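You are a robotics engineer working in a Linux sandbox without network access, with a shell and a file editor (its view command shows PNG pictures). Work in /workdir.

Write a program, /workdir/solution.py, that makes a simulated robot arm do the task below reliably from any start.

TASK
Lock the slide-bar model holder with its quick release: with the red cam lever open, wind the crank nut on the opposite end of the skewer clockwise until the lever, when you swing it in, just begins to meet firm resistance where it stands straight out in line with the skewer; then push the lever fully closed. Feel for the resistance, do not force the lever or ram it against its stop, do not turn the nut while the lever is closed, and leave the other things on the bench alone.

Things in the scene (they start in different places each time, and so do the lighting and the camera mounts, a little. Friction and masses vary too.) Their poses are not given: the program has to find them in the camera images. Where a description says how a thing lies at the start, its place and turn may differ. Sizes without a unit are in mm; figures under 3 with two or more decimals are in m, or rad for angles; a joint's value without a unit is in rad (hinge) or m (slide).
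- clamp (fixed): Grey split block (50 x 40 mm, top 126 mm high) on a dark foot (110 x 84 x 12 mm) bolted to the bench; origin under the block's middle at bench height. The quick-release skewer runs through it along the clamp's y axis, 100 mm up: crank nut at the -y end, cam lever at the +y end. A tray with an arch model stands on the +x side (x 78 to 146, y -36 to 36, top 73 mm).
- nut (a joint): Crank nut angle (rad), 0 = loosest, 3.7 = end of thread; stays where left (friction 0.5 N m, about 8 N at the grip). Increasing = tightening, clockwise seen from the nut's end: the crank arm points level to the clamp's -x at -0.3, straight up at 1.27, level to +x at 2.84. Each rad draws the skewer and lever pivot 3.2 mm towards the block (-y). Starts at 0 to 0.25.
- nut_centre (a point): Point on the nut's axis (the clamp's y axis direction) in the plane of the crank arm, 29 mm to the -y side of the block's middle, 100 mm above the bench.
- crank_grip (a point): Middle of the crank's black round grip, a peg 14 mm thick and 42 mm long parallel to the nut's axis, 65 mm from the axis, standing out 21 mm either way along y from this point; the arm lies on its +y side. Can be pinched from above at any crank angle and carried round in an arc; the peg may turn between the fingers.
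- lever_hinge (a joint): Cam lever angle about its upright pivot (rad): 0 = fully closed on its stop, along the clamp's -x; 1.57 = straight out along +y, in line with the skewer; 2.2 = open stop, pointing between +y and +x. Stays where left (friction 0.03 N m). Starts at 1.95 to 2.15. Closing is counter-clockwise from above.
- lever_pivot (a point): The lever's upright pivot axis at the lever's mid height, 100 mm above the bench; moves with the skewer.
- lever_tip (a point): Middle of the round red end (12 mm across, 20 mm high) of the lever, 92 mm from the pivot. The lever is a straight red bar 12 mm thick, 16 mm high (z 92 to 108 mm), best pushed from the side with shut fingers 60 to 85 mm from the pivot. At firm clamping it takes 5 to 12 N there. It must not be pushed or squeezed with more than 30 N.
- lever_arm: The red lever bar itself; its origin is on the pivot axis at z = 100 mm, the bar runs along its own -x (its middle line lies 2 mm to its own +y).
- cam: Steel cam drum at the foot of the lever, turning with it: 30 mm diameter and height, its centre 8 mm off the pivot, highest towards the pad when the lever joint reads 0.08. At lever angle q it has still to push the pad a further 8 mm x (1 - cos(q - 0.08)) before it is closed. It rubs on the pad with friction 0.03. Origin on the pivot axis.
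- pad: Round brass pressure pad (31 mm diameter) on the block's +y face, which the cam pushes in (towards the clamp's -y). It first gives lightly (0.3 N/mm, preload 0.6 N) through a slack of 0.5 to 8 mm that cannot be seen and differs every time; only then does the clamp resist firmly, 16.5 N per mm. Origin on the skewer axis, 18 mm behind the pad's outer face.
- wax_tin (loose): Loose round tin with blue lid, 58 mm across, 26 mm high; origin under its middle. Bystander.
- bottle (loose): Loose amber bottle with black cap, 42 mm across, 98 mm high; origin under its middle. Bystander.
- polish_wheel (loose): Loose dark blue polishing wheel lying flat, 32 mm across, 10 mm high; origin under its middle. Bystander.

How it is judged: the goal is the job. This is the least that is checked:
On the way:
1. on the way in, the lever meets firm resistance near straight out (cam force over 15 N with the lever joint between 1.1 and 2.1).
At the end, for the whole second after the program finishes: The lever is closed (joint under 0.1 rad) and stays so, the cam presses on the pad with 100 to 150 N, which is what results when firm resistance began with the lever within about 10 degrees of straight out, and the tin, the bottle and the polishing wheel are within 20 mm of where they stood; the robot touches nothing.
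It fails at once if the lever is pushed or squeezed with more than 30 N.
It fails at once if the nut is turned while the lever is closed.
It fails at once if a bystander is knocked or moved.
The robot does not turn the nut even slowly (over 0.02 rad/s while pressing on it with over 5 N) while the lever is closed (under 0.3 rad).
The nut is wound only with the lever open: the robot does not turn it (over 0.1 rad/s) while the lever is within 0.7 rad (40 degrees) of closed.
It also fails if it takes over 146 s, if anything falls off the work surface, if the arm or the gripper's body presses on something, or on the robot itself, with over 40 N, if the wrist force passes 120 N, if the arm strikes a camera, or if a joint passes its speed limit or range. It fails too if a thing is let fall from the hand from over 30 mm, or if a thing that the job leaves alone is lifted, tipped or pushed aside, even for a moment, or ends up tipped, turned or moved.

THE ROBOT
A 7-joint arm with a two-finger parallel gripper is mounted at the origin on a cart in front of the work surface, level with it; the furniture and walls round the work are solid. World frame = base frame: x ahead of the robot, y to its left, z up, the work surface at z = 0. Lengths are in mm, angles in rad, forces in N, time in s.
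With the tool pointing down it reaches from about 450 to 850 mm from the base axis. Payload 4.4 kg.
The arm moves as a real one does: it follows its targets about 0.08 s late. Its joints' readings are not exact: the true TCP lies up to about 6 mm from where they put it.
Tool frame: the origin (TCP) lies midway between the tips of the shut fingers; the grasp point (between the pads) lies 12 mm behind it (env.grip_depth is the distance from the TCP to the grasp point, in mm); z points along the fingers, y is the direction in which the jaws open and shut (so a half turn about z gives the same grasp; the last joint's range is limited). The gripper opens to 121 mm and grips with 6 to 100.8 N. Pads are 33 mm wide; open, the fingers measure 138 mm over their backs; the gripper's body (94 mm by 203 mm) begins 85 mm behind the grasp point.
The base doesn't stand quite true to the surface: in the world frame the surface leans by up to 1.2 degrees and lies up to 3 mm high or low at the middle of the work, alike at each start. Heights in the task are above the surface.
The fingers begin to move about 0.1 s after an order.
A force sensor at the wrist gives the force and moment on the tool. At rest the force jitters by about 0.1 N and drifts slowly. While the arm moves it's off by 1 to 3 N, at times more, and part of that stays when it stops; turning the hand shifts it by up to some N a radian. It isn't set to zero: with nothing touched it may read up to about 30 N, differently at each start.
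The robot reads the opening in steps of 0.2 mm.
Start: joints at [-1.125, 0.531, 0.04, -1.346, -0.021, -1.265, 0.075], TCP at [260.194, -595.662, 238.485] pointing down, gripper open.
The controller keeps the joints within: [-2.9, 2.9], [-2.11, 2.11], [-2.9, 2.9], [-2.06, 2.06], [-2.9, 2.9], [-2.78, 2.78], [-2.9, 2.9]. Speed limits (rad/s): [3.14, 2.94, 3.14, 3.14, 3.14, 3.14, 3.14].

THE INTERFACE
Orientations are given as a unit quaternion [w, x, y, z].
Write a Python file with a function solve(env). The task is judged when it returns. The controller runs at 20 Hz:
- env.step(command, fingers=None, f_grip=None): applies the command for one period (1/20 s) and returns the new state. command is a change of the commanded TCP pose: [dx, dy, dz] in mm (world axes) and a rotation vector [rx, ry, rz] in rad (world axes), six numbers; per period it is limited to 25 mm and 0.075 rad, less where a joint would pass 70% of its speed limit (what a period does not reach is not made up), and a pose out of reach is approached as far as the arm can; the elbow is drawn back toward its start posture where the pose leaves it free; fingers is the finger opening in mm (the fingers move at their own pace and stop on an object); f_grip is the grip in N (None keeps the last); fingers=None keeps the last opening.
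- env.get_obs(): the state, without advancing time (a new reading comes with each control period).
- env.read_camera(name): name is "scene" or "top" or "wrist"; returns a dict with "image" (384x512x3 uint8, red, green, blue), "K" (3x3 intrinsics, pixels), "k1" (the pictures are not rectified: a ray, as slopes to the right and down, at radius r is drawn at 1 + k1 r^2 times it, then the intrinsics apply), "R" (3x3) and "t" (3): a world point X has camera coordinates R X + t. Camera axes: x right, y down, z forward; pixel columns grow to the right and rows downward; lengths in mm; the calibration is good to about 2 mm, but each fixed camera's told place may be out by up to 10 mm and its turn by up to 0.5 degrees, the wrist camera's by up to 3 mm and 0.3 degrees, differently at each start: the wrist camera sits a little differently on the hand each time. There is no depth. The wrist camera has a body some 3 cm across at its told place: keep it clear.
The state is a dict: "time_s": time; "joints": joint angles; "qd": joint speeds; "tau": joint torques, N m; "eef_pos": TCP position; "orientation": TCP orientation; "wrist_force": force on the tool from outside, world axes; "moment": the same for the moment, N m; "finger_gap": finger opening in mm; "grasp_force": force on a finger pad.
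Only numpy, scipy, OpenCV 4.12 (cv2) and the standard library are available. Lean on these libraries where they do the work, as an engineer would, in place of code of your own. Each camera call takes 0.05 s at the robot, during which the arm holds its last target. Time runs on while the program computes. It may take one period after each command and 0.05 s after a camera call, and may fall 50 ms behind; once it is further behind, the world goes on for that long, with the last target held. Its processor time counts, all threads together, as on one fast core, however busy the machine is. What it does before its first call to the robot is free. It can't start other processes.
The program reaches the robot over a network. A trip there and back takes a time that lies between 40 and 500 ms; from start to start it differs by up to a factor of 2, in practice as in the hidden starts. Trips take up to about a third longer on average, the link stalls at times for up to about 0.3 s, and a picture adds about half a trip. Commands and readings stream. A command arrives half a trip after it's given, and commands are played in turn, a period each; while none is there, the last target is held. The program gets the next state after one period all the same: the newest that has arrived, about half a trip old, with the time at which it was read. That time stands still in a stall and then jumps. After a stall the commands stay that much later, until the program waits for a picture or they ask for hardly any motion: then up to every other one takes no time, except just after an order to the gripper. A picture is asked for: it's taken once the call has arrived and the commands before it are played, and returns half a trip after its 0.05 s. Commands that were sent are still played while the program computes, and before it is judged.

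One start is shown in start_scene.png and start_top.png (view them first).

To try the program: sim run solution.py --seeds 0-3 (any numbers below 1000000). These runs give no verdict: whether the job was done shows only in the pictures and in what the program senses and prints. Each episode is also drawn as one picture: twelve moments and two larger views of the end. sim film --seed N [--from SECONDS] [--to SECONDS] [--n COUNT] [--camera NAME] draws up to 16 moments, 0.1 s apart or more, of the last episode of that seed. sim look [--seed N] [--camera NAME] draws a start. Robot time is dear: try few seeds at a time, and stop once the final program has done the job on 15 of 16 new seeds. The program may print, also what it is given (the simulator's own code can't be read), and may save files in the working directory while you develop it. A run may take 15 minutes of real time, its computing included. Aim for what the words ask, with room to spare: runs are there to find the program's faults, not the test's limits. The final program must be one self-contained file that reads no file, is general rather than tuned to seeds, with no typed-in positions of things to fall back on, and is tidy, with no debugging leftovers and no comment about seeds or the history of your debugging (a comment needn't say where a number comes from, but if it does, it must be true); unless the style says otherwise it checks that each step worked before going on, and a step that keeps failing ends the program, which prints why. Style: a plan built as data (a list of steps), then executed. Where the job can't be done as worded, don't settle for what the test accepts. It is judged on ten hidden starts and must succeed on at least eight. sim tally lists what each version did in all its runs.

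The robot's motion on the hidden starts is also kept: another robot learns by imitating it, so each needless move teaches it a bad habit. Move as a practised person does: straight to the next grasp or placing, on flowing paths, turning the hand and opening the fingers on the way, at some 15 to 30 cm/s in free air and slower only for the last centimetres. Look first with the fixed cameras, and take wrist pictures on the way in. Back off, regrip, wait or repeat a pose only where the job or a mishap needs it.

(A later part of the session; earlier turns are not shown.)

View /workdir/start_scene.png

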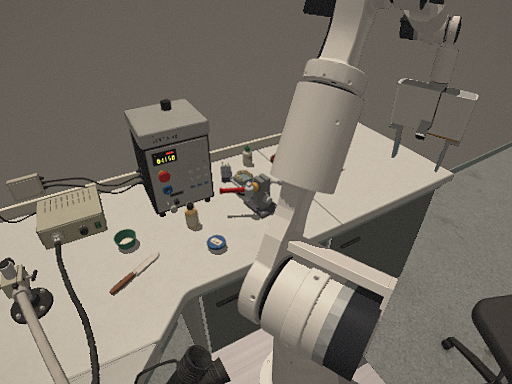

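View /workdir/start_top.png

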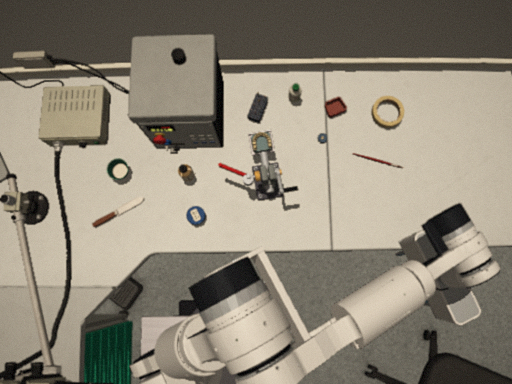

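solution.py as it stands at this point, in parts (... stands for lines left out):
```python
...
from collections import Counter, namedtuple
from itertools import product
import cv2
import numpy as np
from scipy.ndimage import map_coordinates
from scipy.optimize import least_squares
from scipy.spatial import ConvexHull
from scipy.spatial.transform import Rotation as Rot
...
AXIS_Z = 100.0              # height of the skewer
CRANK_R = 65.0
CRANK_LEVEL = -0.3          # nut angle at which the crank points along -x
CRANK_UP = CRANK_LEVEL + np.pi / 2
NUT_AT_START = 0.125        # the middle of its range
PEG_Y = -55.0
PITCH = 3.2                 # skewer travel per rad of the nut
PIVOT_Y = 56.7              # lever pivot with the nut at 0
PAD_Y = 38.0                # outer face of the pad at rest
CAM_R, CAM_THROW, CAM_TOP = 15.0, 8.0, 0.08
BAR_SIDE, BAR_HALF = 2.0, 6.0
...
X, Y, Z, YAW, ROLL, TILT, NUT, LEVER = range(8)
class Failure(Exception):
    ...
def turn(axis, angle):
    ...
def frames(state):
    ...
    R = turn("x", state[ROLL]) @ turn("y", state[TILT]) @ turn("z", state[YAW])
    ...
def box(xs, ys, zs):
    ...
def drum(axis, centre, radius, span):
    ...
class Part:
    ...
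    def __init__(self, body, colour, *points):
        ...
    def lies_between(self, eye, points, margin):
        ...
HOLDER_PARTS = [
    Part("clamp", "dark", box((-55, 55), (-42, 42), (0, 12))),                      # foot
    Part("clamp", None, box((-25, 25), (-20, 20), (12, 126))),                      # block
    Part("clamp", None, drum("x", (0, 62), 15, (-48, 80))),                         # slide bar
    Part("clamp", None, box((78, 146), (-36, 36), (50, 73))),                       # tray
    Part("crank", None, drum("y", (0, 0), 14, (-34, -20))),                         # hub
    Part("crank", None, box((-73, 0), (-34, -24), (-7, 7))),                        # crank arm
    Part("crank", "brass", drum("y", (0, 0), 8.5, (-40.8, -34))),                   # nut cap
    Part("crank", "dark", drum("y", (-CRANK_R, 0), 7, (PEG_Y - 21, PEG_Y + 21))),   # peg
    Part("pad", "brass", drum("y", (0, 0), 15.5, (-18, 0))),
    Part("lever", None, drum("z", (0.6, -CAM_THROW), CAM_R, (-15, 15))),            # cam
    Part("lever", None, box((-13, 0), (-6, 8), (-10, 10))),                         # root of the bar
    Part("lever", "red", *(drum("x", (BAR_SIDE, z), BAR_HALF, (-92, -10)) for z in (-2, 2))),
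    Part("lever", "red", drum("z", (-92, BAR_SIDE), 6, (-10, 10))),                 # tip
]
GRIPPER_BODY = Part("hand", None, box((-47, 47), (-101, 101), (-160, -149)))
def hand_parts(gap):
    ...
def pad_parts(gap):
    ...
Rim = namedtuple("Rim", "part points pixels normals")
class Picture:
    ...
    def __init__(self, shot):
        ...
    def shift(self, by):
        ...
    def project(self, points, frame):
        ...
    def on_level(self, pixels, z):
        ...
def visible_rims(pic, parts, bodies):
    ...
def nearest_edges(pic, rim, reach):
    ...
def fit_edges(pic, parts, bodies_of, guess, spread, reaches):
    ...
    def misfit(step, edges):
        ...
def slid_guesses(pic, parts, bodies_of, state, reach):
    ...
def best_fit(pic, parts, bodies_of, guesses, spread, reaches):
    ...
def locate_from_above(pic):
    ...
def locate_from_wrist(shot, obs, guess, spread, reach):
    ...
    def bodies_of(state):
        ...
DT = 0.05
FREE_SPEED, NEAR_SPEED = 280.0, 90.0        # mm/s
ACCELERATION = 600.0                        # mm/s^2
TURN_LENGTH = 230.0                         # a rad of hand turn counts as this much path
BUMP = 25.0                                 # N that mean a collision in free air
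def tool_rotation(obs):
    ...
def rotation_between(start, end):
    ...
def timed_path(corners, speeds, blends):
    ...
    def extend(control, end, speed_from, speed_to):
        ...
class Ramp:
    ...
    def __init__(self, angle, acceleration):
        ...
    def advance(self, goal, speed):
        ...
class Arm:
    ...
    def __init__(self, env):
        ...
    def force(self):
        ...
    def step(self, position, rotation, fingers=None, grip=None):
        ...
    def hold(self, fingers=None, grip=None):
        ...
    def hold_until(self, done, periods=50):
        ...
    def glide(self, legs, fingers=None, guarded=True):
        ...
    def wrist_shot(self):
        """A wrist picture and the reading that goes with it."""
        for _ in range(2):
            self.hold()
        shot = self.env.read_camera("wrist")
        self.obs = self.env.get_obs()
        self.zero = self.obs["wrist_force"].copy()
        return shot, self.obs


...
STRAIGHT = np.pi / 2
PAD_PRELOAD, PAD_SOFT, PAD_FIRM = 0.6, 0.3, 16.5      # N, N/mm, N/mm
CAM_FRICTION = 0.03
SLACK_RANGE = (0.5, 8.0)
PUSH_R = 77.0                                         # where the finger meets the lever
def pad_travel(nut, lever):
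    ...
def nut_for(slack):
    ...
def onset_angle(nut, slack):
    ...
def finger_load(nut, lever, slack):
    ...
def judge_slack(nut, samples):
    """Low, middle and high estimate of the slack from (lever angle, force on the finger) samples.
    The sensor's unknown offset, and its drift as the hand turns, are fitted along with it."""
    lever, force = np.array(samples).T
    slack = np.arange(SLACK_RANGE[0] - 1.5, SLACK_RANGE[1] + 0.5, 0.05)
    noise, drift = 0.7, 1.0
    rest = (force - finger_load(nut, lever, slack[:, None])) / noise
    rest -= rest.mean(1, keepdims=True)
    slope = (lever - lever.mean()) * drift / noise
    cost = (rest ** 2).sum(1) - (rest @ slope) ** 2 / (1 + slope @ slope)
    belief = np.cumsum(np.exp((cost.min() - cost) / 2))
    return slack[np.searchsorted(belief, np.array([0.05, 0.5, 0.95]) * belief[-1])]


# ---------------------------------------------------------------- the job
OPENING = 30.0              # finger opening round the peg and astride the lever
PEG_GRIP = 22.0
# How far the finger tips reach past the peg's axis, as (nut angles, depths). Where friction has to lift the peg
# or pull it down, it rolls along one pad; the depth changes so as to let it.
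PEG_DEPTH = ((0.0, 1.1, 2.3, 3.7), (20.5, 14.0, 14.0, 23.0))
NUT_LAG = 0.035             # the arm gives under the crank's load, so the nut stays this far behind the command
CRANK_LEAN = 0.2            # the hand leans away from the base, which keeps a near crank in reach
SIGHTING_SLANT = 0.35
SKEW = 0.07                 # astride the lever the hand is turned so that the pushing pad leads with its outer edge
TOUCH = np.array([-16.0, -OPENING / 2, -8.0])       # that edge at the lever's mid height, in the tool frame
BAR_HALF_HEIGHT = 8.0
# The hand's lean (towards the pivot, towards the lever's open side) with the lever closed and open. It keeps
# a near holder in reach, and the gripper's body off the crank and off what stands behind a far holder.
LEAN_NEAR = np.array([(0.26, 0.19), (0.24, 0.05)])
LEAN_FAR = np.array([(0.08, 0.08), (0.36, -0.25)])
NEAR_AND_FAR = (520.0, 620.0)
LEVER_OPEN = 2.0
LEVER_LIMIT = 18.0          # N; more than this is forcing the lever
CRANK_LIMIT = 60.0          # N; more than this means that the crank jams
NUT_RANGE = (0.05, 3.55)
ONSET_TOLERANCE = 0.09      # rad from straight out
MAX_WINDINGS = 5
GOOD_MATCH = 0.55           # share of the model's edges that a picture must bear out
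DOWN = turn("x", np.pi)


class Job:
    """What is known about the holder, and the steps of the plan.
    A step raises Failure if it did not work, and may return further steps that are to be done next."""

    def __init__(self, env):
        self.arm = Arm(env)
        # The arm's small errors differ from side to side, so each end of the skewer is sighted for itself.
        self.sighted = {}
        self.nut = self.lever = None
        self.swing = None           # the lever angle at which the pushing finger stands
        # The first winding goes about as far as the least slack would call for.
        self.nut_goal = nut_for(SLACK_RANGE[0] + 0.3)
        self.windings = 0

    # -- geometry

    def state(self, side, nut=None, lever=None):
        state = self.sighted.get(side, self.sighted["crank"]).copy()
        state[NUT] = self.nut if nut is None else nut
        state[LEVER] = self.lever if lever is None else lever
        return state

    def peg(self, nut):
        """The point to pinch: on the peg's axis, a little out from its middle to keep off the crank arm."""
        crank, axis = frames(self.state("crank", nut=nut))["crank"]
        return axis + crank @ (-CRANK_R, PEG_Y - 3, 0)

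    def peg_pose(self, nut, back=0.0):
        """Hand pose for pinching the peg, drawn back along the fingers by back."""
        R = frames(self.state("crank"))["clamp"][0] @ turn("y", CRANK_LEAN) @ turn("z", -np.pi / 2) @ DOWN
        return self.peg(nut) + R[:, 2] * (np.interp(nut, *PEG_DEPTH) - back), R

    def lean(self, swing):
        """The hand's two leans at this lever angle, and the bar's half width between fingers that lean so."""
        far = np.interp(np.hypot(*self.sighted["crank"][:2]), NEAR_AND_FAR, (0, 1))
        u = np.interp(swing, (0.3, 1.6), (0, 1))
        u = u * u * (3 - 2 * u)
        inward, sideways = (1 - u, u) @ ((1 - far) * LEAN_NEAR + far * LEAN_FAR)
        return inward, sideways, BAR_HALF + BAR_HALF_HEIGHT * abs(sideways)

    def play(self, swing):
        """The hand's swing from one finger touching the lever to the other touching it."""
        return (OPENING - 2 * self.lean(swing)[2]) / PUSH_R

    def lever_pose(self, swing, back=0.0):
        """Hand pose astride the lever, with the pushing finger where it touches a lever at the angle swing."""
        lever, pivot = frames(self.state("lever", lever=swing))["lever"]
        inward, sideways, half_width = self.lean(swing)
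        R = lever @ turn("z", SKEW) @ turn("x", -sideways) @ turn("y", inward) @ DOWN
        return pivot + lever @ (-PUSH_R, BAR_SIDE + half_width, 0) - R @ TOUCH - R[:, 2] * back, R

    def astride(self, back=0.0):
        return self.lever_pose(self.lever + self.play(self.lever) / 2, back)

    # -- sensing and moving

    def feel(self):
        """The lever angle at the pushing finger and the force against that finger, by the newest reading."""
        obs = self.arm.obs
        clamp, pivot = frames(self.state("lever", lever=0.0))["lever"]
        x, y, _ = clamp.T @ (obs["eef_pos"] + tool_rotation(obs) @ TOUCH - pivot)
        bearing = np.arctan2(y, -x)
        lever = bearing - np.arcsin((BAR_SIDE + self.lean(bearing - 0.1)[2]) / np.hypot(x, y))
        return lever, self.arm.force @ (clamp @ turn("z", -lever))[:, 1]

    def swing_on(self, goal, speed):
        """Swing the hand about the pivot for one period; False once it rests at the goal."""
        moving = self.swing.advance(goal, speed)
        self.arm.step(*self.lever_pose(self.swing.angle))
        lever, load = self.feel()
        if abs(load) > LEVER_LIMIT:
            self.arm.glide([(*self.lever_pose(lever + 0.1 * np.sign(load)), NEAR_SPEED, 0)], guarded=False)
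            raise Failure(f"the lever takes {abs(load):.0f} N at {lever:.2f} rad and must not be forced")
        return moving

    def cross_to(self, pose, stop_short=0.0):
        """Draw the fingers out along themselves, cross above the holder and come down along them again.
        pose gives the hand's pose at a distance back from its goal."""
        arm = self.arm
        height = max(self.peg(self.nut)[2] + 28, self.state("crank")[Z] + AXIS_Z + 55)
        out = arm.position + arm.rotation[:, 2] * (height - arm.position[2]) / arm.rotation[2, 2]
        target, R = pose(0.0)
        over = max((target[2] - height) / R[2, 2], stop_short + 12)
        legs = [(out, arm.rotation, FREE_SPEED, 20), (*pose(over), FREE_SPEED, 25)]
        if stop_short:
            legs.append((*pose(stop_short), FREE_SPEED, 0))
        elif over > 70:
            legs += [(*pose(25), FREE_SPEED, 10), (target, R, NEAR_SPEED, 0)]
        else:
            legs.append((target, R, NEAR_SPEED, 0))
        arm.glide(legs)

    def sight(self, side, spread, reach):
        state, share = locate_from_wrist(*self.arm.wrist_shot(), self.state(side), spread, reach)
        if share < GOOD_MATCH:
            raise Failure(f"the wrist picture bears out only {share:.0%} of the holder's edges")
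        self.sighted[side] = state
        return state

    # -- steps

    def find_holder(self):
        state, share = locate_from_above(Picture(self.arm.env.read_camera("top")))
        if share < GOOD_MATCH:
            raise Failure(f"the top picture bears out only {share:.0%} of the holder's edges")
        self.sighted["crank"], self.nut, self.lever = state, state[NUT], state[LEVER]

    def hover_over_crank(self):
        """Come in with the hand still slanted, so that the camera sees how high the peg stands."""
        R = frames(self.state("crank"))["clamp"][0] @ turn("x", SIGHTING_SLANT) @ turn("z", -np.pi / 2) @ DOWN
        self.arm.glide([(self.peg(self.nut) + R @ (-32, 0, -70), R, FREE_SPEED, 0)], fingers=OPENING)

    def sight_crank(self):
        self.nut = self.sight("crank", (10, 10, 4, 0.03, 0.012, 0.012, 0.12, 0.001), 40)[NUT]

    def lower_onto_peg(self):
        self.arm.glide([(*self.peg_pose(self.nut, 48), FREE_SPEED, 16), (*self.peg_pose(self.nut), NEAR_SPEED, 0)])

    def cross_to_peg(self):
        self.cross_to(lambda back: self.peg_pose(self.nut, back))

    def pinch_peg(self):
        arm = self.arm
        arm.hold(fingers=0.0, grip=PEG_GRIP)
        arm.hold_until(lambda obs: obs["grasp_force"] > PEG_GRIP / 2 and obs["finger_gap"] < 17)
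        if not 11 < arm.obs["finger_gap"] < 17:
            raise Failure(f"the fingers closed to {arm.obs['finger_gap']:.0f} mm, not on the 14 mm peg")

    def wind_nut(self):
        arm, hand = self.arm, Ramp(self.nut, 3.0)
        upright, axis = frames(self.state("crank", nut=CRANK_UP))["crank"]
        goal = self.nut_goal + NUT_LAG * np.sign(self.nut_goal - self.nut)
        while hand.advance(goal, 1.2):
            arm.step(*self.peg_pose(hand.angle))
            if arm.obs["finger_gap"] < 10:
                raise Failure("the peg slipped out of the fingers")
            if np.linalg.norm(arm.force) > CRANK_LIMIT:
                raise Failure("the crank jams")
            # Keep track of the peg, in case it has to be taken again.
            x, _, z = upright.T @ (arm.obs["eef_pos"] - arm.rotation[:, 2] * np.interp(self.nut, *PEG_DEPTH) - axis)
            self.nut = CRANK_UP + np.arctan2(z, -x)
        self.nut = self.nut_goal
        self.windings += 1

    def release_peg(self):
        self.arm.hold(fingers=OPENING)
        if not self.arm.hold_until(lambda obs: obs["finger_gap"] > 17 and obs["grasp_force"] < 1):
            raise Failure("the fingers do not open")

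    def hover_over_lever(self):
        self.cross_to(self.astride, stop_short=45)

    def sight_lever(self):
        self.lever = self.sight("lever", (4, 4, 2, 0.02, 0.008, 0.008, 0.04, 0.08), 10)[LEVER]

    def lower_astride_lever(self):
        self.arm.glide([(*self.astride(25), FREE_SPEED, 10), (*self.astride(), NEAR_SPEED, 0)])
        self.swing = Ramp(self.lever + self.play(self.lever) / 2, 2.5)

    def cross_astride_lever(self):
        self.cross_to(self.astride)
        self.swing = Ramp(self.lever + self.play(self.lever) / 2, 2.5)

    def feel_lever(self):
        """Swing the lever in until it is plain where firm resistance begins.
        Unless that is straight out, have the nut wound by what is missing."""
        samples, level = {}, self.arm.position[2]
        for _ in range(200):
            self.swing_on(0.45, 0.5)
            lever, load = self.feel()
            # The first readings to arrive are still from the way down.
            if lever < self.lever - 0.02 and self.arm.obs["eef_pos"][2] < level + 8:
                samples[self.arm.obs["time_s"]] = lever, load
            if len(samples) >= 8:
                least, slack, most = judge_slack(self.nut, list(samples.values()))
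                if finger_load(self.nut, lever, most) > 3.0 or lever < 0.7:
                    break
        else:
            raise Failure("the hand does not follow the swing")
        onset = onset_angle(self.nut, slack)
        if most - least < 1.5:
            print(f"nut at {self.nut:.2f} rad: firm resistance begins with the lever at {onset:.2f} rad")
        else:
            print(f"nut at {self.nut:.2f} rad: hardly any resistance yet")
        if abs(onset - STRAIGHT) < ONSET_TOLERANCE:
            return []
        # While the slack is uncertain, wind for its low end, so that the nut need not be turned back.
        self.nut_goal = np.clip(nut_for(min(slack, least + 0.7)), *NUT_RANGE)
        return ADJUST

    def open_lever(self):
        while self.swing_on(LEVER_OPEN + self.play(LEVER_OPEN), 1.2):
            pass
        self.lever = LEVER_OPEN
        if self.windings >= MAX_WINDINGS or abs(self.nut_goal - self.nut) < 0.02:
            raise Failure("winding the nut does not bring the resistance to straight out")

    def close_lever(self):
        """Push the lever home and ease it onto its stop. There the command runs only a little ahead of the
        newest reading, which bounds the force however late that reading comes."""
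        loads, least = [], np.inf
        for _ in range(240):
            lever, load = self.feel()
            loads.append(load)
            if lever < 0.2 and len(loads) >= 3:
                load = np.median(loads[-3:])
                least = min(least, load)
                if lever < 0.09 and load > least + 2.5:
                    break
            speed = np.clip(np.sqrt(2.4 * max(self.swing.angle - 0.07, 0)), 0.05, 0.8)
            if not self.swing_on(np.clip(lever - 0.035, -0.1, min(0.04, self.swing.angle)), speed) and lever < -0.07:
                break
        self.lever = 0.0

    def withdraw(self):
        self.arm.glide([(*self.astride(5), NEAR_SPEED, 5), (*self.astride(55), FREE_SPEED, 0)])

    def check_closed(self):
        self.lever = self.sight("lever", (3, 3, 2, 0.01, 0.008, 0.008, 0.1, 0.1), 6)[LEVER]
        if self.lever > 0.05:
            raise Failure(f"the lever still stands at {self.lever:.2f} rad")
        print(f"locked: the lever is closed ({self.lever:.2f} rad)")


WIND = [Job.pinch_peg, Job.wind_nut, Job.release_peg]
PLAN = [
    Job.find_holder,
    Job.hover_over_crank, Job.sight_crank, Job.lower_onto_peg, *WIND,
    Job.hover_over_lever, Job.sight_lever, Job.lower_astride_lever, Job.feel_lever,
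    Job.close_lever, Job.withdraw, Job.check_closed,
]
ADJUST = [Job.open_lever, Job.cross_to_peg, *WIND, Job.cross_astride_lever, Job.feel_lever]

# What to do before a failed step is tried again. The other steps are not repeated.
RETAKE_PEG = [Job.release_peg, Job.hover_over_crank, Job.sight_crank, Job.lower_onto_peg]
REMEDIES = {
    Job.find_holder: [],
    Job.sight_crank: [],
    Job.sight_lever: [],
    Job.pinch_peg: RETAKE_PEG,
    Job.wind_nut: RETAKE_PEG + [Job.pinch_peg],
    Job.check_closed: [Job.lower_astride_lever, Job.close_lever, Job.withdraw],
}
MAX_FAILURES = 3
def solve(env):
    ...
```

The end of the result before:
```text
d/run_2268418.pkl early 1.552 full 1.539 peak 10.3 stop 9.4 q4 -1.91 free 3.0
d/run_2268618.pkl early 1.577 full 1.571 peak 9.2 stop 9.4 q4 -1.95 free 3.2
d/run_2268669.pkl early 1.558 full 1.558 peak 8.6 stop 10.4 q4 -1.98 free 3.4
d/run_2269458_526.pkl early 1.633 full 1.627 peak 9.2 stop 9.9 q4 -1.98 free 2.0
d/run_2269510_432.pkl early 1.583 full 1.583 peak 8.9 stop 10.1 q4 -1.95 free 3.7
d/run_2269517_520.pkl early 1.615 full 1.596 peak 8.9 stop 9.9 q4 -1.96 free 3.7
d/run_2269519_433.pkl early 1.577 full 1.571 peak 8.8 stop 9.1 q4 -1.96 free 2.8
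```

```bash
cd /workdir; python3 - <<'E'
s=open('solution.py').read()
def rep(a,b):
    global s
    assert a in s,a
    s=s.replace(a,b)
rep('(20.5, 14.0, 14.0, 23.0)','(19.3, 14.0, 14.0, 23.0)')
rep('''        self.obs = self.env.get_obs()
        self.zero = self.obs["wrist_force"].copy()
        return shot''','''        self.obs = self.env.get_obs()
        self.hold_until(lambda obs: np.linalg.norm(obs["eef_pos"] - self.position) < 2.0, 10)
        self.zero = self.obs["wrist_force"].copy()
        return shot''')
rep('''"""A wrist picture and the reading that goes with it."""''','''"""A wrist picture and a reading from the same standstill."""''')
a=s.index('    def feel_lever');b=s.index('    def open_lever')
s=s[:a]+'''    def feel_lever(self):
        """Swing the lever in until it is plain where firm resistance begins.
        Unless that is straight out, have the nut wound by what is missing."""
        self.felt, level = {}, self.arm.position[2]
        for _ in range(200):
            self.swing_on(0.45, 0.5)
            lever, load = self.feel()
            # The first readings to arrive are still from the way down.
            if lever < self.lever - 0.02 and self.arm.obs["eef_pos"][2] < level + 8:
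                self.felt[self.arm.obs["time_s"]] = lever, load
            if len(self.felt) >= 8:
                most = judge_slack(self.nut, self.felt.values())[2]
                if finger_load(self.nut, lever, most) > FIRM or lever < 0.7:
                    return [] if self.nut_is_right(ONSET_TOLERANCE) else ADJUST
        raise Failure("the hand does not follow the swing")

'''+s[b:]
a=s.index('    def close_lever');b=s.index('    def withdraw')
s=s[:a]+'''    def push_lever_in(self):
        """Push on through the hardest part, whose force gives a second opinion on the nut."""
        for _ in range(100):
            self.swing_on(0.07, self.closing_speed())
            lever, load = self.feel()
            self.felt[self.arm.obs["time_s"]] = lever, load
            if lever < 0.9:
                return [] if self.nut_is_right(1.6 * ONSET_TOLERANCE) else ADJUST + [Job.push_lever_in]
        raise Failure("the hand does not follow the swing")

    def seat_lever(self):
        """Ease the lever onto its stop. There the command runs only a little ahead of the newest reading,
        which bounds the force however late that reading comes."""
        loads, least = [], np.inf
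        for _ in range(200):
            lever, load = self.feel()
            loads.append(load)
            if lever < 0.2:
                load = np.median(loads[-3:])
                least = min(least, load)
                if lever < -0.07 or (lever < 0.09 and load > least + 2.5):
                    break
            self.swing_on(min(lever - 0.035, 0.04, self.swing.angle), self.closing_speed())
        self.lever = 0.0

'''+s[b:]
rep('''    # -- steps
''','''    def closing_speed(self):
        """Brisk at first, braking to a creep just short of the stop."""
        return np.clip(np.sqrt(2.4 * max(self.swing.angle - 0.07, 0)), 0.05, 0.8)

    def nut_is_right(self, tolerance):
        """Whether the resistance felt on this swing began near straight out; also sets the next winding."""
        least, slack, most = judge_slack(self.nut, self.felt.values())
        onset = onset_angle(self.nut, slack)
        if most - least < 1.5:
            print(f"nut at {self.nut:.2f} rad: firm resistance began with the lever at {onset:.2f} rad")
        else:
            print(f"nut at {self.nut:.2f} rad: hardly any resistance yet")
        # While the slack is uncertain, wind for its low end, so that the nut need not be turned back.
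        self.nut_goal = np.clip(nut_for(min(slack, least + 0.7)), *NUT_RANGE)
        return abs(onset - STRAIGHT) < tolerance

    # -- steps
''')
rep('lever, force = np.array(samples).T','lever, force = np.array(list(samples)).T')
rep('''        self.windings = 0
''','''        self.windings = 0
        self.felt = {}              # time: (lever angle, force on the finger), for the present swing
''')
rep('LEVER_LIMIT = ','FIRM = 3.0                  # N on the finger that are plainly more than the sensor\'s errors\nLEVER_LIMIT = ')
rep('    Job.close_lever, Job.withdraw, Job.check_closed,','    Job.push_lever_in, Job.seat_lever, Job.withdraw, Job.check_closed,')
rep('[Job.lower_astride_lever, Job.close_lever, Job.withdraw]','[Job.lower_astride_lever, Job.seat_lever, Job.withdraw]')
rep('SIGHTING_SLANT = 0.35\n','SIGHTING_SLANT = 0.35       # of the hand, away from the holder, for the picture of the crank\n')
open('solution.py','w').write(s)
E
cat solution.py; awk 'length>120' solution.py
```

```text
"""Lock the model holder with its quick release.

The holder is found by fitting its model to the colour edges in the top and wrist pictures. The robot winds the
crank nut, then swings the lever in between its half-open fingers and feels where firm resistance begins. Until
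that is straight out it opens the lever again and winds on by what is missing; then it pushes the lever home.
Lengths are in mm, angles in rad, forces in N.
"""
from collections import Counter, namedtuple
from itertools import product

import cv2
import numpy as np
from scipy.ndimage import map_coordinates
from scipy.optimize import least_squares
from scipy.spatial import ConvexHull
from scipy.spatial.transform import Rotation as Rot

# ---------------------------------------------------------------- the holder
AXIS_Z = 100.0              # height of the skewer
CRANK_R = 65.0
CRANK_LEVEL = -0.3          # nut angle at which the crank points along -x
CRANK_UP = CRANK_LEVEL + np.pi / 2
NUT_AT_START = 0.125        # the middle of its range
PEG_Y = -55.0
PITCH = 3.2                 # skewer travel per rad of the nut
PIVOT_Y = 56.7              # lever pivot with the nut at 0
PAD_Y = 38.0                # outer face of the pad at rest
CAM_R, CAM_THROW, CAM_TOP = 15.0, 8.0, 0.08
BAR_SIDE, BAR_HALF = 2.0, 6.0

# A holder state is a vector: place, turn, lean, nut angle, lever angle.
X, Y, Z, YAW, ROLL, TILT, NUT, LEVER = range(8)


class Failure(Exception):
    """A step did not work; the text says why."""


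def turn(axis, angle):
    c, s = np.cos(angle), np.sin(angle)
    return np.array({"x": [[1, 0, 0], [0, c, -s], [0, s, c]],
                     "y": [[c, 0, s], [0, 1, 0], [-s, 0, c]],
                     "z": [[c, -s, 0], [s, c, 0], [0, 0, 1]]}[axis])


def frames(state):
    """World rotation and origin of each rigid body of the holder."""
    R = turn("x", state[ROLL]) @ turn("y", state[TILT]) @ turn("z", state[YAW])
    axis = state[:3] + R[:, 2] * AXIS_Z
    pivot_y = PIVOT_Y - PITCH * state[NUT]
    cam_y = pivot_y - CAM_R - CAM_THROW * np.cos(state[LEVER] - CAM_TOP)
    return {"clamp": (R, state[:3]),
            "crank": (R @ turn("y", state[NUT] - CRANK_LEVEL), axis),
            "lever": (R @ turn("z", -state[LEVER]), axis + R[:, 1] * pivot_y),
            "pad": (R, axis + R[:, 1] * min(PAD_Y, cam_y))}


def box(xs, ys, zs):
    return np.array([(x, y, z) for x in xs for y in ys for z in zs], float)


def drum(axis, centre, radius, span):
    """Rim points of a cylinder; centre gives the two other coordinates."""
    a = np.linspace(0, 2 * np.pi, 24, endpoint=False)
    ring = np.c_[np.cos(a), np.sin(a)] * radius + centre
    return np.vstack([np.insert(ring, "xyz".index(axis), end, axis=1) for end in span])


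class Part:
    """A convex piece of a rigid body. Its outline is sought by its colour; without one it only hides others."""

    def __init__(self, body, colour, *points):
        self.body, self.colour, self.points = body, colour, np.vstack(points)
        self.planes = np.unique(ConvexHull(self.points).equations.round(4), axis=0)

    def lies_between(self, eye, points, margin):
        """Which of the lines from eye to points pass within about margin of this part, in its body's frame."""
        outside = self.planes[:, :3] @ eye + self.planes[:, 3] - margin
        closing = (eye - points) @ self.planes[:, :3].T + 1e-9
        crossing = outside / closing
        enters = np.where(closing > 0, crossing, 0).max(1)
        leaves = np.where(closing < 0, crossing, 1).min(1)
        return enters < leaves


HOLDER_PARTS = [
    Part("clamp", "dark", box((-55, 55), (-42, 42), (0, 12))),                      # foot
    Part("clamp", None, box((-25, 25), (-20, 20), (12, 126))),                      # block
    Part("clamp", None, drum("x", (0, 62), 15, (-48, 80))),                         # slide bar
    Part("clamp", None, box((78, 146), (-36, 36), (50, 73))),                       # tray
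    Part("crank", None, drum("y", (0, 0), 14, (-34, -20))),                         # hub
    Part("crank", None, box((-73, 0), (-34, -24), (-7, 7))),                        # crank arm
    Part("crank", "brass", drum("y", (0, 0), 8.5, (-40.8, -34))),                   # nut cap
    Part("crank", "dark", drum("y", (-CRANK_R, 0), 7, (PEG_Y - 21, PEG_Y + 21))),   # peg
    Part("pad", "brass", drum("y", (0, 0), 15.5, (-18, 0))),
    Part("lever", None, drum("z", (0.6, -CAM_THROW), CAM_R, (-15, 15))),            # cam
    Part("lever", None, box((-13, 0), (-6, 8), (-10, 10))),                         # root of the bar
    Part("lever", "red", *(drum("x", (BAR_SIDE, z), BAR_HALF, (-92, -10)) for z in (-2, 2))),
    Part("lever", "red", drum("z", (-92, BAR_SIDE), 6, (-10, 10))),                 # tip
]
GRIPPER_BODY = Part("hand", None, box((-47, 47), (-101, 101), (-160, -149)))


def hand_parts(gap):
    """What of the hand hides things from the wrist camera, in the tool frame."""
    carriers = Part("hand", None, box((-16, 16), (-gap / 2 - 50, gap / 2 + 50), (-110, -82)))
    fingers = [Part("hand", None, box((-17, 17), (side * gap / 2, side * (gap / 2 + 9)), (0,)),
                    box((-17, 17), (side * gap / 2, side * (gap / 2 + 14)), (-84,))) for side in (-1, 1)]
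    return [GRIPPER_BODY, carriers, *fingers]


def pad_parts(gap):
    """The blue finger pads, and the gripper's body that hides their ends."""
    pads = [Part("hand", "blue", box((-15, 15), (side * gap / 2, side * (gap / 2 + 3)), (-57, 0))) for side in (-1, 1)]
    return [GRIPPER_BODY, *pads]


# ---------------------------------------------------------------- seeing
# Points along a part's visible outline: in its body's frame, in the picture, and the way out of it there.
Rim = namedtuple("Rim", "part points pixels normals")


class Picture:
    """One calibrated picture and its colour maps."""

    def __init__(self, shot):
        self.R, self.t, self.k1 = shot["R"], shot["t"], shot["k1"]
        self.focal, self.centre = np.diag(shot["K"])[:2], shot["K"][:2, 2]
        self.eye = -self.R.T @ self.t
        rgb = cv2.GaussianBlur(shot["image"].astype(np.float32), (0, 0), 0.6)
        pixels = rgb[::4, ::4].reshape(-1, 3)
        level = pixels.mean(1)
        bench = np.median(pixels[level > np.percentile(level, 70)], axis=0)
        r, g, b = cv2.split(rgb * (bench.mean() / bench))
        # The maps are linear in the pixel values, so blur does not shift their edges.
        self.maps = {"red": r - g - 0.75 * (g - b), "brass": g - b, "blue": b - r, "dark": -(r + g + b) / 3}
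        self.red_areas = self.maps["red"] > 0.27 * (r + 20)
        self.size = np.array(r.shape[::-1])

    def shift(self, by):
        """Correct the camera's told place."""
        self.eye, self.t = self.eye + by, self.t - self.R @ by

    def project(self, points, frame):
        """Pixels of points given in a body's frame."""
        p = (points @ frame[0].T + frame[1]) @ self.R.T + self.t
        s = p[:, :2] / p[:, 2:]
        r2 = np.minimum((s ** 2).sum(1, keepdims=True), 2.0)
        return s * (1 + self.k1 * r2) * self.focal + self.centre

    def on_level(self, pixels, z):
        """The points at height z that are seen at these pixels."""
        drawn = (pixels - self.centre) / self.focal
        s = drawn
        for _ in range(6):
            s = drawn / (1 + self.k1 * (s ** 2).sum(1, keepdims=True))
        rays = np.c_[s, np.ones(len(s))] @ self.R
        return self.eye + rays * (z - self.eye[2]) / rays[:, 2:]


def visible_rims(pic, parts, bodies):
    """The outlines of the coloured parts, where no other part hides them or continues their colour."""
    rims = []
    for part in (p for p in parts if p.colour):
        frame = bodies[part.body]
        corners = pic.project(part.points, frame)
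        ring = cv2.convexHull(corners.astype(np.float32), returnPoints=False).ravel()
        ring = np.r_[ring, ring[0]]
        sides = np.diff(corners[ring], axis=0)
        length = np.r_[0, np.cumsum(np.linalg.norm(sides, axis=1))]
        at = np.arange(0.5, length[-1], max(1.5, length[-1] / 100))
        points = np.stack([np.interp(at, length, c) for c in part.points[ring].T], axis=1)
        pixels = pic.project(points, frame)
        normals = sides[np.searchsorted(length, at) - 1][:, ::-1] * (1, -1)
        normals /= np.linalg.norm(normals, axis=1, keepdims=True)
        seen = np.all((pixels > 5) & (pixels < pic.size - 6), axis=1)
        world = points @ frame[0].T + frame[1]
        for other in parts:
            if other is not part:
                R, origin = bodies[other.body]
                merges = other.colour == part.colour and other.body == part.body
                ends = world + 0.2 * (world - pic.eye) if merges else world
                seen &= ~other.lies_between((pic.eye - origin) @ R, (ends - origin) @ R, 1.0)
        if seen.any():
            rims.append(Rim(part, points[seen], pixels[seen], normals[seen]))
    return rims


def nearest_edges(pic, rim, reach):
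    """The rim with its pixels moved to the strongest edge of its colour within reach, where there is one."""
    steps = np.arange(-reach - 0.5, reach + 0.75, 0.5)
    lines = rim.pixels[:, None] + steps[None, :, None] * rim.normals[:, None]
    profile = map_coordinates(pic.maps[rim.part.colour], [lines[..., 1], lines[..., 0]], order=1, mode="nearest")
    fall = profile[:, :-2] - profile[:, 2:]
    # Weighing by darkness prefers a dark part's own edge to that of a shadow beside it.
    strength = fall * 40 / (10 - profile[:, 1:-1]) if rim.part.colour == "dark" else fall
    peak = strength.argmax(1)
    rows = np.flatnonzero((peak > 0) & (peak < fall.shape[1] - 1) & (strength.max(1) > 3))
    near = np.clip(peak[rows, None] + np.arange(-2, 3), 0, fall.shape[1] - 1)
    weight = np.maximum(fall[rows[:, None], near], 1e-3) ** 2
    shift = (steps[1:-1][near] * weight).sum(1) / weight.sum(1)
    return Rim(rim.part, rim.points[rows], rim.pixels[rows] + shift[:, None] * rim.normals[rows], rim.normals[rows])


def fit_edges(pic, parts, bodies_of, guess, spread, reaches):
    """Adjust a state until the parts' rims lie on the picture's edges; spread says how far to trust the guess.
    Returns the state and the share of the visible rims that the picture bears out."""
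    def misfit(step, edges):
        bodies = bodies_of(guess + step * spread)
        return np.concatenate([((pic.project(e.points, bodies[e.part.body]) - e.pixels) * e.normals).sum(1)
                               for e in edges])

    step = np.zeros(len(guess))
    for reach in reaches:
        rims = visible_rims(pic, parts, bodies_of(guess + step * spread))
        if not rims:
            return guess, 0.0
        edges = [nearest_edges(pic, rim, reach) for rim in rims]
        weight = 0.5 / np.sqrt(1 + (misfit(step, edges) / (0.35 * reach)) ** 2)
        step = least_squares(lambda s: np.r_[misfit(s, edges) * weight, s], step, max_nfev=3).x
    agreeing = np.sum(np.abs(misfit(step, edges)) < 1.0)
    return guess + step * spread, agreeing / sum(len(rim.points) for rim in rims)


def slid_guesses(pic, parts, bodies_of, state, reach):
    """The holder slid level, by up to reach pixels, to where its rims meet edges of their colours.
    Returns the three best places as (score, state)."""
    bodies = bodies_of(state)
    span = 2 * reach + 1
    score = np.zeros((span, span), np.float32)
    for rim in visible_rims(pic, parts, bodies):
        corner = np.round(rim.pixels).astype(int)
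        low, high = corner.min(0), corner.max(0) + span
        area = np.pad(pic.maps[rim.part.colour], reach, mode="edge")[low[1]:high[1], low[0]:high[0]]
        down, right = np.gradient(cv2.GaussianBlur(area, (0, 0), 1.2))
        scale = np.hypot(down, right) + 2.0
        down, right = down / scale, right / scale
        for (u, v), (nu, nv) in zip(corner - low, rim.normals):
            score -= (nu * right[v:v + span, u:u + span] + nv * down[v:v + span, u:u + span]) / np.sqrt(len(corner))
    peaks = np.argwhere(score == cv2.dilate(score, np.ones((7, 7), np.uint8)))
    peaks = peaks[np.argsort(-score[tuple(peaks.T)])[:3]]
    middle = bodies["crank"][1]
    places = pic.on_level(pic.project(np.zeros((1, 3)), bodies["crank"]) + peaks[:, ::-1] - reach, middle[2])
    return [(score[tuple(peak)], state + np.r_[place - middle, np.zeros(5)]) for peak, place in zip(peaks, places)]


def best_fit(pic, parts, bodies_of, guesses, spread, reaches):
    """Fit the likeliest guesses in turn until one is borne out beyond doubt; else the best of them."""
    best = None, 0.0
    for _, guess in sorted(guesses, key=lambda g: -g[0])[:3]:
        fit = fit_edges(pic, parts, bodies_of, guess, np.array(spread), reaches)
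        best = max(fit, best, key=lambda f: f[1])
        if best[1] > 0.88:
            break
    return best


def locate_from_above(pic):
    """Find the holder in the top picture, starting from each red bar of the lever's size."""
    blobs = cv2.connectedComponents(pic.red_areas.astype(np.uint8))[1]
    guesses = []
    for i in np.flatnonzero(np.bincount(blobs.ravel())[1:] > 25) + 1:
        points = pic.on_level(np.argwhere(blobs == i)[:, ::-1], AXIS_Z)[:, :2]
        variance, directions = np.linalg.eigh(np.cov(points.T))
        width, length = np.sqrt(12 * np.abs(variance))
        if not (55 < length < 115 and width < 25):
            continue
        for lever, sign in product((2.0, 2.1), (1, -1)):
            dx, dy = sign * directions[:, 1]
            state = np.array([0, 0, 0, np.arctan2(-dy, -dx) + lever, 0, 0, NUT_AT_START, lever])
            R, pivot = frames(state)["lever"]
            state[:2] = points.mean(0) - (pivot + R @ (-56, BAR_SIDE, 0))[:2]
            guesses += slid_guesses(pic, HOLDER_PARTS, frames, state, 4)[:1]
    return best_fit(pic, HOLDER_PARTS, frames, guesses, (10, 10, 1, 0.1, 0.005, 0.005, 0.02, 0.1), (3, 2, 2, 2))


def locate_from_wrist(shot, obs, guess, spread, reach):
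    """Refine the holder's state in a wrist picture, measured against the finger pads in the same picture."""
    pic = Picture(shot)
    R, tcp = tool_rotation(obs), obs["eef_pos"]
    offset, share = fit_edges(pic, pad_parts(obs["finger_gap"]), lambda s: {"hand": (R, tcp + R @ s)},
                              np.zeros(3), np.array([3, 3, 0.2]), (7, 4, 2))
    if share > 0.5:
        pic.shift(-R @ offset)
    parts = HOLDER_PARTS + hand_parts(obs["finger_gap"])

    def bodies_of(state):
        return {**frames(state), "hand": (R, tcp)}

    return best_fit(pic, parts, bodies_of, slid_guesses(pic, parts, bodies_of, guess, reach), spread, (5, 4, 3, 2, 2))


# ---------------------------------------------------------------- moving the arm
DT = 0.05
FREE_SPEED, NEAR_SPEED = 280.0, 90.0        # mm/s
ACCELERATION = 600.0                        # mm/s^2
TURN_LENGTH = 230.0                         # a rad of hand turn counts as this much path
BUMP = 25.0                                 # N that mean a collision in free air


def tool_rotation(obs):
< truncated lines 302-454 >
...elief, np.array([0.05, 0.5, 0.95]) * belief[-1])]


# ---------------------------------------------------------------- the job
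OPENING = 30.0              # finger opening round the peg and astride the lever
PEG_GRIP = 22.0
# How far the finger tips reach past the peg's axis, as (nut angles, depths). Where friction has to lift the peg
# or pull it down, it rolls along one pad; the depth changes so as to let it.
PEG_DEPTH = ((0.0, 1.1, 2.3, 3.7), (19.3, 14.0, 14.0, 23.0))
NUT_LAG = 0.035             # the arm gives under the crank's load, so the nut stays this far behind the command
CRANK_LEAN = 0.2            # the hand leans away from the base, which keeps a near crank in reach
SIGHTING_SLANT = 0.35       # of the hand, away from the holder, for the picture of the crank
SKEW = 0.07                 # astride the lever the hand is turned so that the pushing pad leads with its outer edge
TOUCH = np.array([-16.0, -OPENING / 2, -8.0])       # that edge at the lever's mid height, in the tool frame
BAR_HALF_HEIGHT = 8.0
# The hand's lean (towards the pivot, towards the lever's open side) with the lever closed and open. It keeps
# a near holder in reach, and the gripper's body off the crank and off what stands behind a far holder.
LEAN_NEAR = np.array([(0.26, 0.19), (0.24, 0.05)])
LEAN_FAR = np.array([(0.08, 0.08), (0.36, -0.25)])
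NEAR_AND_FAR = (520.0, 620.0)
LEVER_OPEN = 2.0
FIRM = 3.0                  # N on the finger that are plainly more than the sensor's errors
LEVER_LIMIT = 18.0          # N; more than this is forcing the lever
CRANK_LIMIT = 60.0          # N; more than this means that the crank jams
NUT_RANGE = (0.05, 3.55)
ONSET_TOLERANCE = 0.09      # rad from straight out
MAX_WINDINGS = 5
GOOD_MATCH = 0.55           # share of the model's edges that a picture must bear out
DOWN = turn("x", np.pi)


class Job:
    """What is known about the holder, and the steps of the plan.
    A step raises Failure if it did not work, and may return further steps that are to be done next."""

    def __init__(self, env):
        self.arm = Arm(env)
        # The arm's small errors differ from side to side, so each end of the skewer is sighted for itself.
        self.sighted = {}
        self.nut = self.lever = None
        self.swing = None           # the lever angle at which the pushing finger stands
        # The first winding goes about as far as the least slack would call for.
        self.nut_goal = nut_for(SLACK_RANGE[0] + 0.3)
        self.windings = 0
        self.felt = {}              # time: (lever angle, force on the finger), for the present swing

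    # -- geometry

    def state(self, side, nut=None, lever=None):
        state = self.sighted.get(side, self.sighted["crank"]).copy()
        state[NUT] = self.nut if nut is None else nut
        state[LEVER] = self.lever if lever is None else lever
        return state

    def peg(self, nut):
        """The point to pinch: on the peg's axis, a little out from its middle to keep off the crank arm."""
        crank, axis = frames(self.state("crank", nut=nut))["crank"]
        return axis + crank @ (-CRANK_R, PEG_Y - 3, 0)

    def peg_pose(self, nut, back=0.0):
        """Hand pose for pinching the peg, drawn back along the fingers by back."""
        R = frames(self.state("crank"))["clamp"][0] @ turn("y", CRANK_LEAN) @ turn("z", -np.pi / 2) @ DOWN
        return self.peg(nut) + R[:, 2] * (np.interp(nut, *PEG_DEPTH) - back), R

    def lean(self, swing):
        """The hand's two leans at this lever angle, and the bar's half width between fingers that lean so."""
        far = np.interp(np.hypot(*self.sighted["crank"][:2]), NEAR_AND_FAR, (0, 1))
        u = np.interp(swing, (0.3, 1.6), (0, 1))
        u = u * u * (3 - 2 * u)
        inward, sideways = (1 - u, u) @ ((1 - far) * LEAN_NEAR + far * LEAN_FAR)
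        return inward, sideways, BAR_HALF + BAR_HALF_HEIGHT * abs(sideways)

    def play(self, swing):
        """The hand's swing from one finger touching the lever to the other touching it."""
        return (OPENING - 2 * self.lean(swing)[2]) / PUSH_R

    def lever_pose(self, swing, back=0.0):
        """Hand pose astride the lever, with the pushing finger where it touches a lever at the angle swing."""
        lever, pivot = frames(self.state("lever", lever=swing))["lever"]
        inward, sideways, half_width = self.lean(swing)
        R = lever @ turn("z", SKEW) @ turn("x", -sideways) @ turn("y", inward) @ DOWN
        return pivot + lever @ (-PUSH_R, BAR_SIDE + half_width, 0) - R @ TOUCH - R[:, 2] * back, R

    def astride(self, back=0.0):
        return self.lever_pose(self.lever + self.play(self.lever) / 2, back)

    # -- sensing and moving

    def feel(self):
        """The lever angle at the pushing finger and the force against that finger, by the newest reading."""
        obs = self.arm.obs
        clamp, pivot = frames(self.state("lever", lever=0.0))["lever"]
        x, y, _ = clamp.T @ (obs["eef_pos"] + tool_rotation(obs) @ TOUCH - pivot)
        bearing = np.arctan2(y, -x)
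        lever = bearing - np.arcsin((BAR_SIDE + self.lean(bearing - 0.1)[2]) / np.hypot(x, y))
        return lever, self.arm.force @ (clamp @ turn("z", -lever))[:, 1]

    def swing_on(self, goal, speed):
        """Swing the hand about the pivot for one period; False once it rests at the goal."""
        moving = self.swing.advance(goal, speed)
        self.arm.step(*self.lever_pose(self.swing.angle))
        lever, load = self.feel()
        if abs(load) > LEVER_LIMIT:
            self.arm.glide([(*self.lever_pose(lever + 0.1 * np.sign(load)), NEAR_SPEED, 0)], guarded=False)
            raise Failure(f"the lever takes {abs(load):.0f} N at {lever:.2f} rad and must not be forced")
        return moving

    def cross_to(self, pose, stop_short=0.0):
        """Draw the fingers out along themselves, cross above the holder and come down along them again.
        pose gives the hand's pose at a distance back from its goal."""
        arm = self.arm
        height = max(self.peg(self.nut)[2] + 28, self.state("crank")[Z] + AXIS_Z + 55)
        out = arm.position + arm.rotation[:, 2] * (height - arm.position[2]) / arm.rotation[2, 2]
        target, R = pose(0.0)
        over = max((target[2] - height) / R[2, 2], stop_short + 12)
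        legs = [(out, arm.rotation, FREE_SPEED, 20), (*pose(over), FREE_SPEED, 25)]
        if stop_short:
            legs.append((*pose(stop_short), FREE_SPEED, 0))
        elif over > 70:
            legs += [(*pose(25), FREE_SPEED, 10), (target, R, NEAR_SPEED, 0)]
        else:
            legs.append((target, R, NEAR_SPEED, 0))
        arm.glide(legs)

    def sight(self, side, spread, reach):
        state, share = locate_from_wrist(*self.arm.wrist_shot(), self.state(side), spread, reach)
        if share < GOOD_MATCH:
            raise Failure(f"the wrist picture bears out only {share:.0%} of the holder's edges")
        self.sighted[side] = state
        return state

    def closing_speed(self):
        """Brisk at first, braking to a creep just short of the stop."""
        return np.clip(np.sqrt(2.4 * max(self.swing.angle - 0.07, 0)), 0.05, 0.8)

    def nut_is_right(self, tolerance):
        """Whether the resistance felt on this swing began near straight out; also sets the next winding."""
        least, slack, most = judge_slack(self.nut, self.felt.values())
        onset = onset_angle(self.nut, slack)
        if most - least < 1.5:
            print(f"nut at {self.nut:.2f} rad: firm resistance began with the lever at {onset:.2f} rad")
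        else:
            print(f"nut at {self.nut:.2f} rad: hardly any resistance yet")
        # While the slack is uncertain, wind for its low end, so that the nut need not be turned back.
        self.nut_goal = np.clip(nut_for(min(slack, least + 0.7)), *NUT_RANGE)
        return abs(onset - STRAIGHT) < tolerance

    # -- steps

    def find_holder(self):
        state, share = locate_from_above(Picture(self.arm.env.read_camera("top")))
        if share < GOOD_MATCH:
            raise Failure(f"the top picture bears out only {share:.0%} of the holder's edges")
        self.sighted["crank"], self.nut, self.lever = state, state[NUT], state[LEVER]

    def hover_over_crank(self):
        """Come in with the hand still slanted, so that the camera sees how high the peg stands."""
        R = frames(self.state("crank"))["clamp"][0] @ turn("x", SIGHTING_SLANT) @ turn("z", -np.pi / 2) @ DOWN
        self.arm.glide([(self.peg(self.nut) + R @ (-32, 0, -70), R, FREE_SPEED, 0)], fingers=OPENING)

    def sight_crank(self):
        self.nut = self.sight("crank", (10, 10, 4, 0.03, 0.012, 0.012, 0.12, 0.001), 40)[NUT]

    def lower_onto_peg(self):
        self.arm.glide([(*self.peg_pose(self.nut, 48), FREE_SPEED, 16), (*self.peg_pose(self.nut), NEAR_SPEED, 0)])

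    def cross_to_peg(self):
        self.cross_to(lambda back: self.peg_pose(self.nut, back))

    def pinch_peg(self):
        arm = self.arm
        arm.hold(fingers=0.0, grip=PEG_GRIP)
        arm.hold_until(lambda obs: obs["grasp_force"] > PEG_GRIP / 2 and obs["finger_gap"] < 17)
        if not 11 < arm.obs["finger_gap"] < 17:
            raise Failure(f"the fingers closed to {arm.obs['finger_gap']:.0f} mm, not on the 14 mm peg")

    def wind_nut(self):
        arm, hand = self.arm, Ramp(self.nut, 3.0)
        upright, axis = frames(self.state("crank", nut=CRANK_UP))["crank"]
        goal = self.nut_goal + NUT_LAG * np.sign(self.nut_goal - self.nut)
        while hand.advance(goal, 1.2):
            arm.step(*self.peg_pose(hand.angle))
            if arm.obs["finger_gap"] < 10:
                raise Failure("the peg slipped out of the fingers")
            if np.linalg.norm(arm.force) > CRANK_LIMIT:
                raise Failure("the crank jams")
            # Keep track of the peg, in case it has to be taken again.
            x, _, z = upright.T @ (arm.obs["eef_pos"] - arm.rotation[:, 2] * np.interp(self.nut, *PEG_DEPTH) - axis)
            self.nut = CRANK_UP + np.arctan2(z, -x)
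        self.nut = self.nut_goal
        self.windings += 1

    def release_peg(self):
        self.arm.hold(fingers=OPENING)
        if not self.arm.hold_until(lambda obs: obs["finger_gap"] > 17 and obs["grasp_force"] < 1):
            raise Failure("the fingers do not open")

    def hover_over_lever(self):
        self.cross_to(self.astride, stop_short=45)

    def sight_lever(self):
        self.lever = self.sight("lever", (4, 4, 2, 0.02, 0.008, 0.008, 0.04, 0.08), 10)[LEVER]

    def lower_astride_lever(self):
        self.arm.glide([(*self.astride(25), FREE_SPEED, 10), (*self.astride(), NEAR_SPEED, 0)])
        self.swing = Ramp(self.lever + self.play(self.lever) / 2, 2.5)

    def cross_astride_lever(self):
        self.cross_to(self.astride)
        self.swing = Ramp(self.lever + self.play(self.lever) / 2, 2.5)

    def feel_lever(self):
        """Swing the lever in until it is plain where firm resistance begins.
        Unless that is straight out, have the nut wound by what is missing."""
        self.felt, level = {}, self.arm.position[2]
        for _ in range(200):
            self.swing_on(0.45, 0.5)
            lever, load = self.feel()
            # The first readings to arrive are still from the way down.
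            if lever < self.lever - 0.02 and self.arm.obs["eef_pos"][2] < level + 8:
                self.felt[self.arm.obs["time_s"]] = lever, load
            if len(self.felt) >= 8:
                most = judge_slack(self.nut, self.felt.values())[2]
                if finger_load(self.nut, lever, most) > FIRM or lever < 0.7:
                    return [] if self.nut_is_right(ONSET_TOLERANCE) else ADJUST
        raise Failure("the hand does not follow the swing")

    def open_lever(self):
        while self.swing_on(LEVER_OPEN + self.play(LEVER_OPEN), 1.2):
            pass
        self.lever = LEVER_OPEN
        if self.windings >= MAX_WINDINGS or abs(self.nut_goal - self.nut) < 0.02:
            raise Failure("winding the nut does not bring the resistance to straight out")

    def push_lever_in(self):
        """Push on through the hardest part, whose force gives a second opinion on the nut."""
        for _ in range(100):
            self.swing_on(0.07, self.closing_speed())
            lever, load = self.feel()
            self.felt[self.arm.obs["time_s"]] = lever, load
            if lever < 0.9:
                return [] if self.nut_is_right(1.6 * ONSET_TOLERANCE) else ADJUST + [Job.push_lever_in]
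        raise Failure("the hand does not follow the swing")

    def seat_lever(self):
        """Ease the lever onto its stop. There the command runs only a little ahead of the newest reading,
        which bounds the force however late that reading comes."""
        loads, least = [], np.inf
        for _ in range(200):
            lever, load = self.feel()
            loads.append(load)
            if lever < 0.2:
                load = np.median(loads[-3:])
                least = min(least, load)
                if lever < -0.07 or (lever < 0.09 and load > least + 2.5):
                    break
            self.swing_on(min(lever - 0.035, 0.04, self.swing.angle), self.closing_speed())
        self.lever = 0.0

    def withdraw(self):
        self.arm.glide([(*self.astride(5), NEAR_SPEED, 5), (*self.astride(55), FREE_SPEED, 0)])

    def check_closed(self):
        self.lever = self.sight("lever", (3, 3, 2, 0.01, 0.008, 0.008, 0.1, 0.1), 6)[LEVER]
        if self.lever > 0.05:
            raise Failure(f"the lever still stands at {self.lever:.2f} rad")
        print(f"locked: the lever is closed ({self.lever:.2f} rad)")


WIND = [Job.pinch_peg, Job.wind_nut, Job.release_peg]
PLAN = [
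    Job.find_holder,
    Job.hover_over_crank, Job.sight_crank, Job.lower_onto_peg, *WIND,
    Job.hover_over_lever, Job.sight_lever, Job.lower_astride_lever, Job.feel_lever,
    Job.push_lever_in, Job.seat_lever, Job.withdraw, Job.check_closed,
]
ADJUST = [Job.open_lever, Job.cross_to_peg, *WIND, Job.cross_astride_lever, Job.feel_lever]

# What to do before a failed step is tried again. The other steps are not repeated.
RETAKE_PEG = [Job.release_peg, Job.hover_over_crank, Job.sight_crank, Job.lower_onto_peg]
REMEDIES = {
    Job.find_holder: [],
    Job.sight_crank: [],
    Job.sight_lever: [],
    Job.pinch_peg: RETAKE_PEG,
    Job.wind_nut: RETAKE_PEG + [Job.pinch_peg],
    Job.check_closed: [Job.lower_astride_lever, Job.seat_lever, Job.withdraw],
}
MAX_FAILURES = 3


def solve(env):
    job, steps, failures = Job(env), list(PLAN), Counter()
    while steps:
        step = steps.pop(0)
        try:
            steps[:0] = step(job) or []
        except Failure as why:
            failures[step] += 1
            if step not in REMEDIES or failures[step] >= MAX_FAILURES:
                print(f"gave up at {step.__name__}: {why}")
                return
            print(f"trying {step.__name__} again: {why}")
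            steps[:0] = REMEDIES[step] + [step]
```

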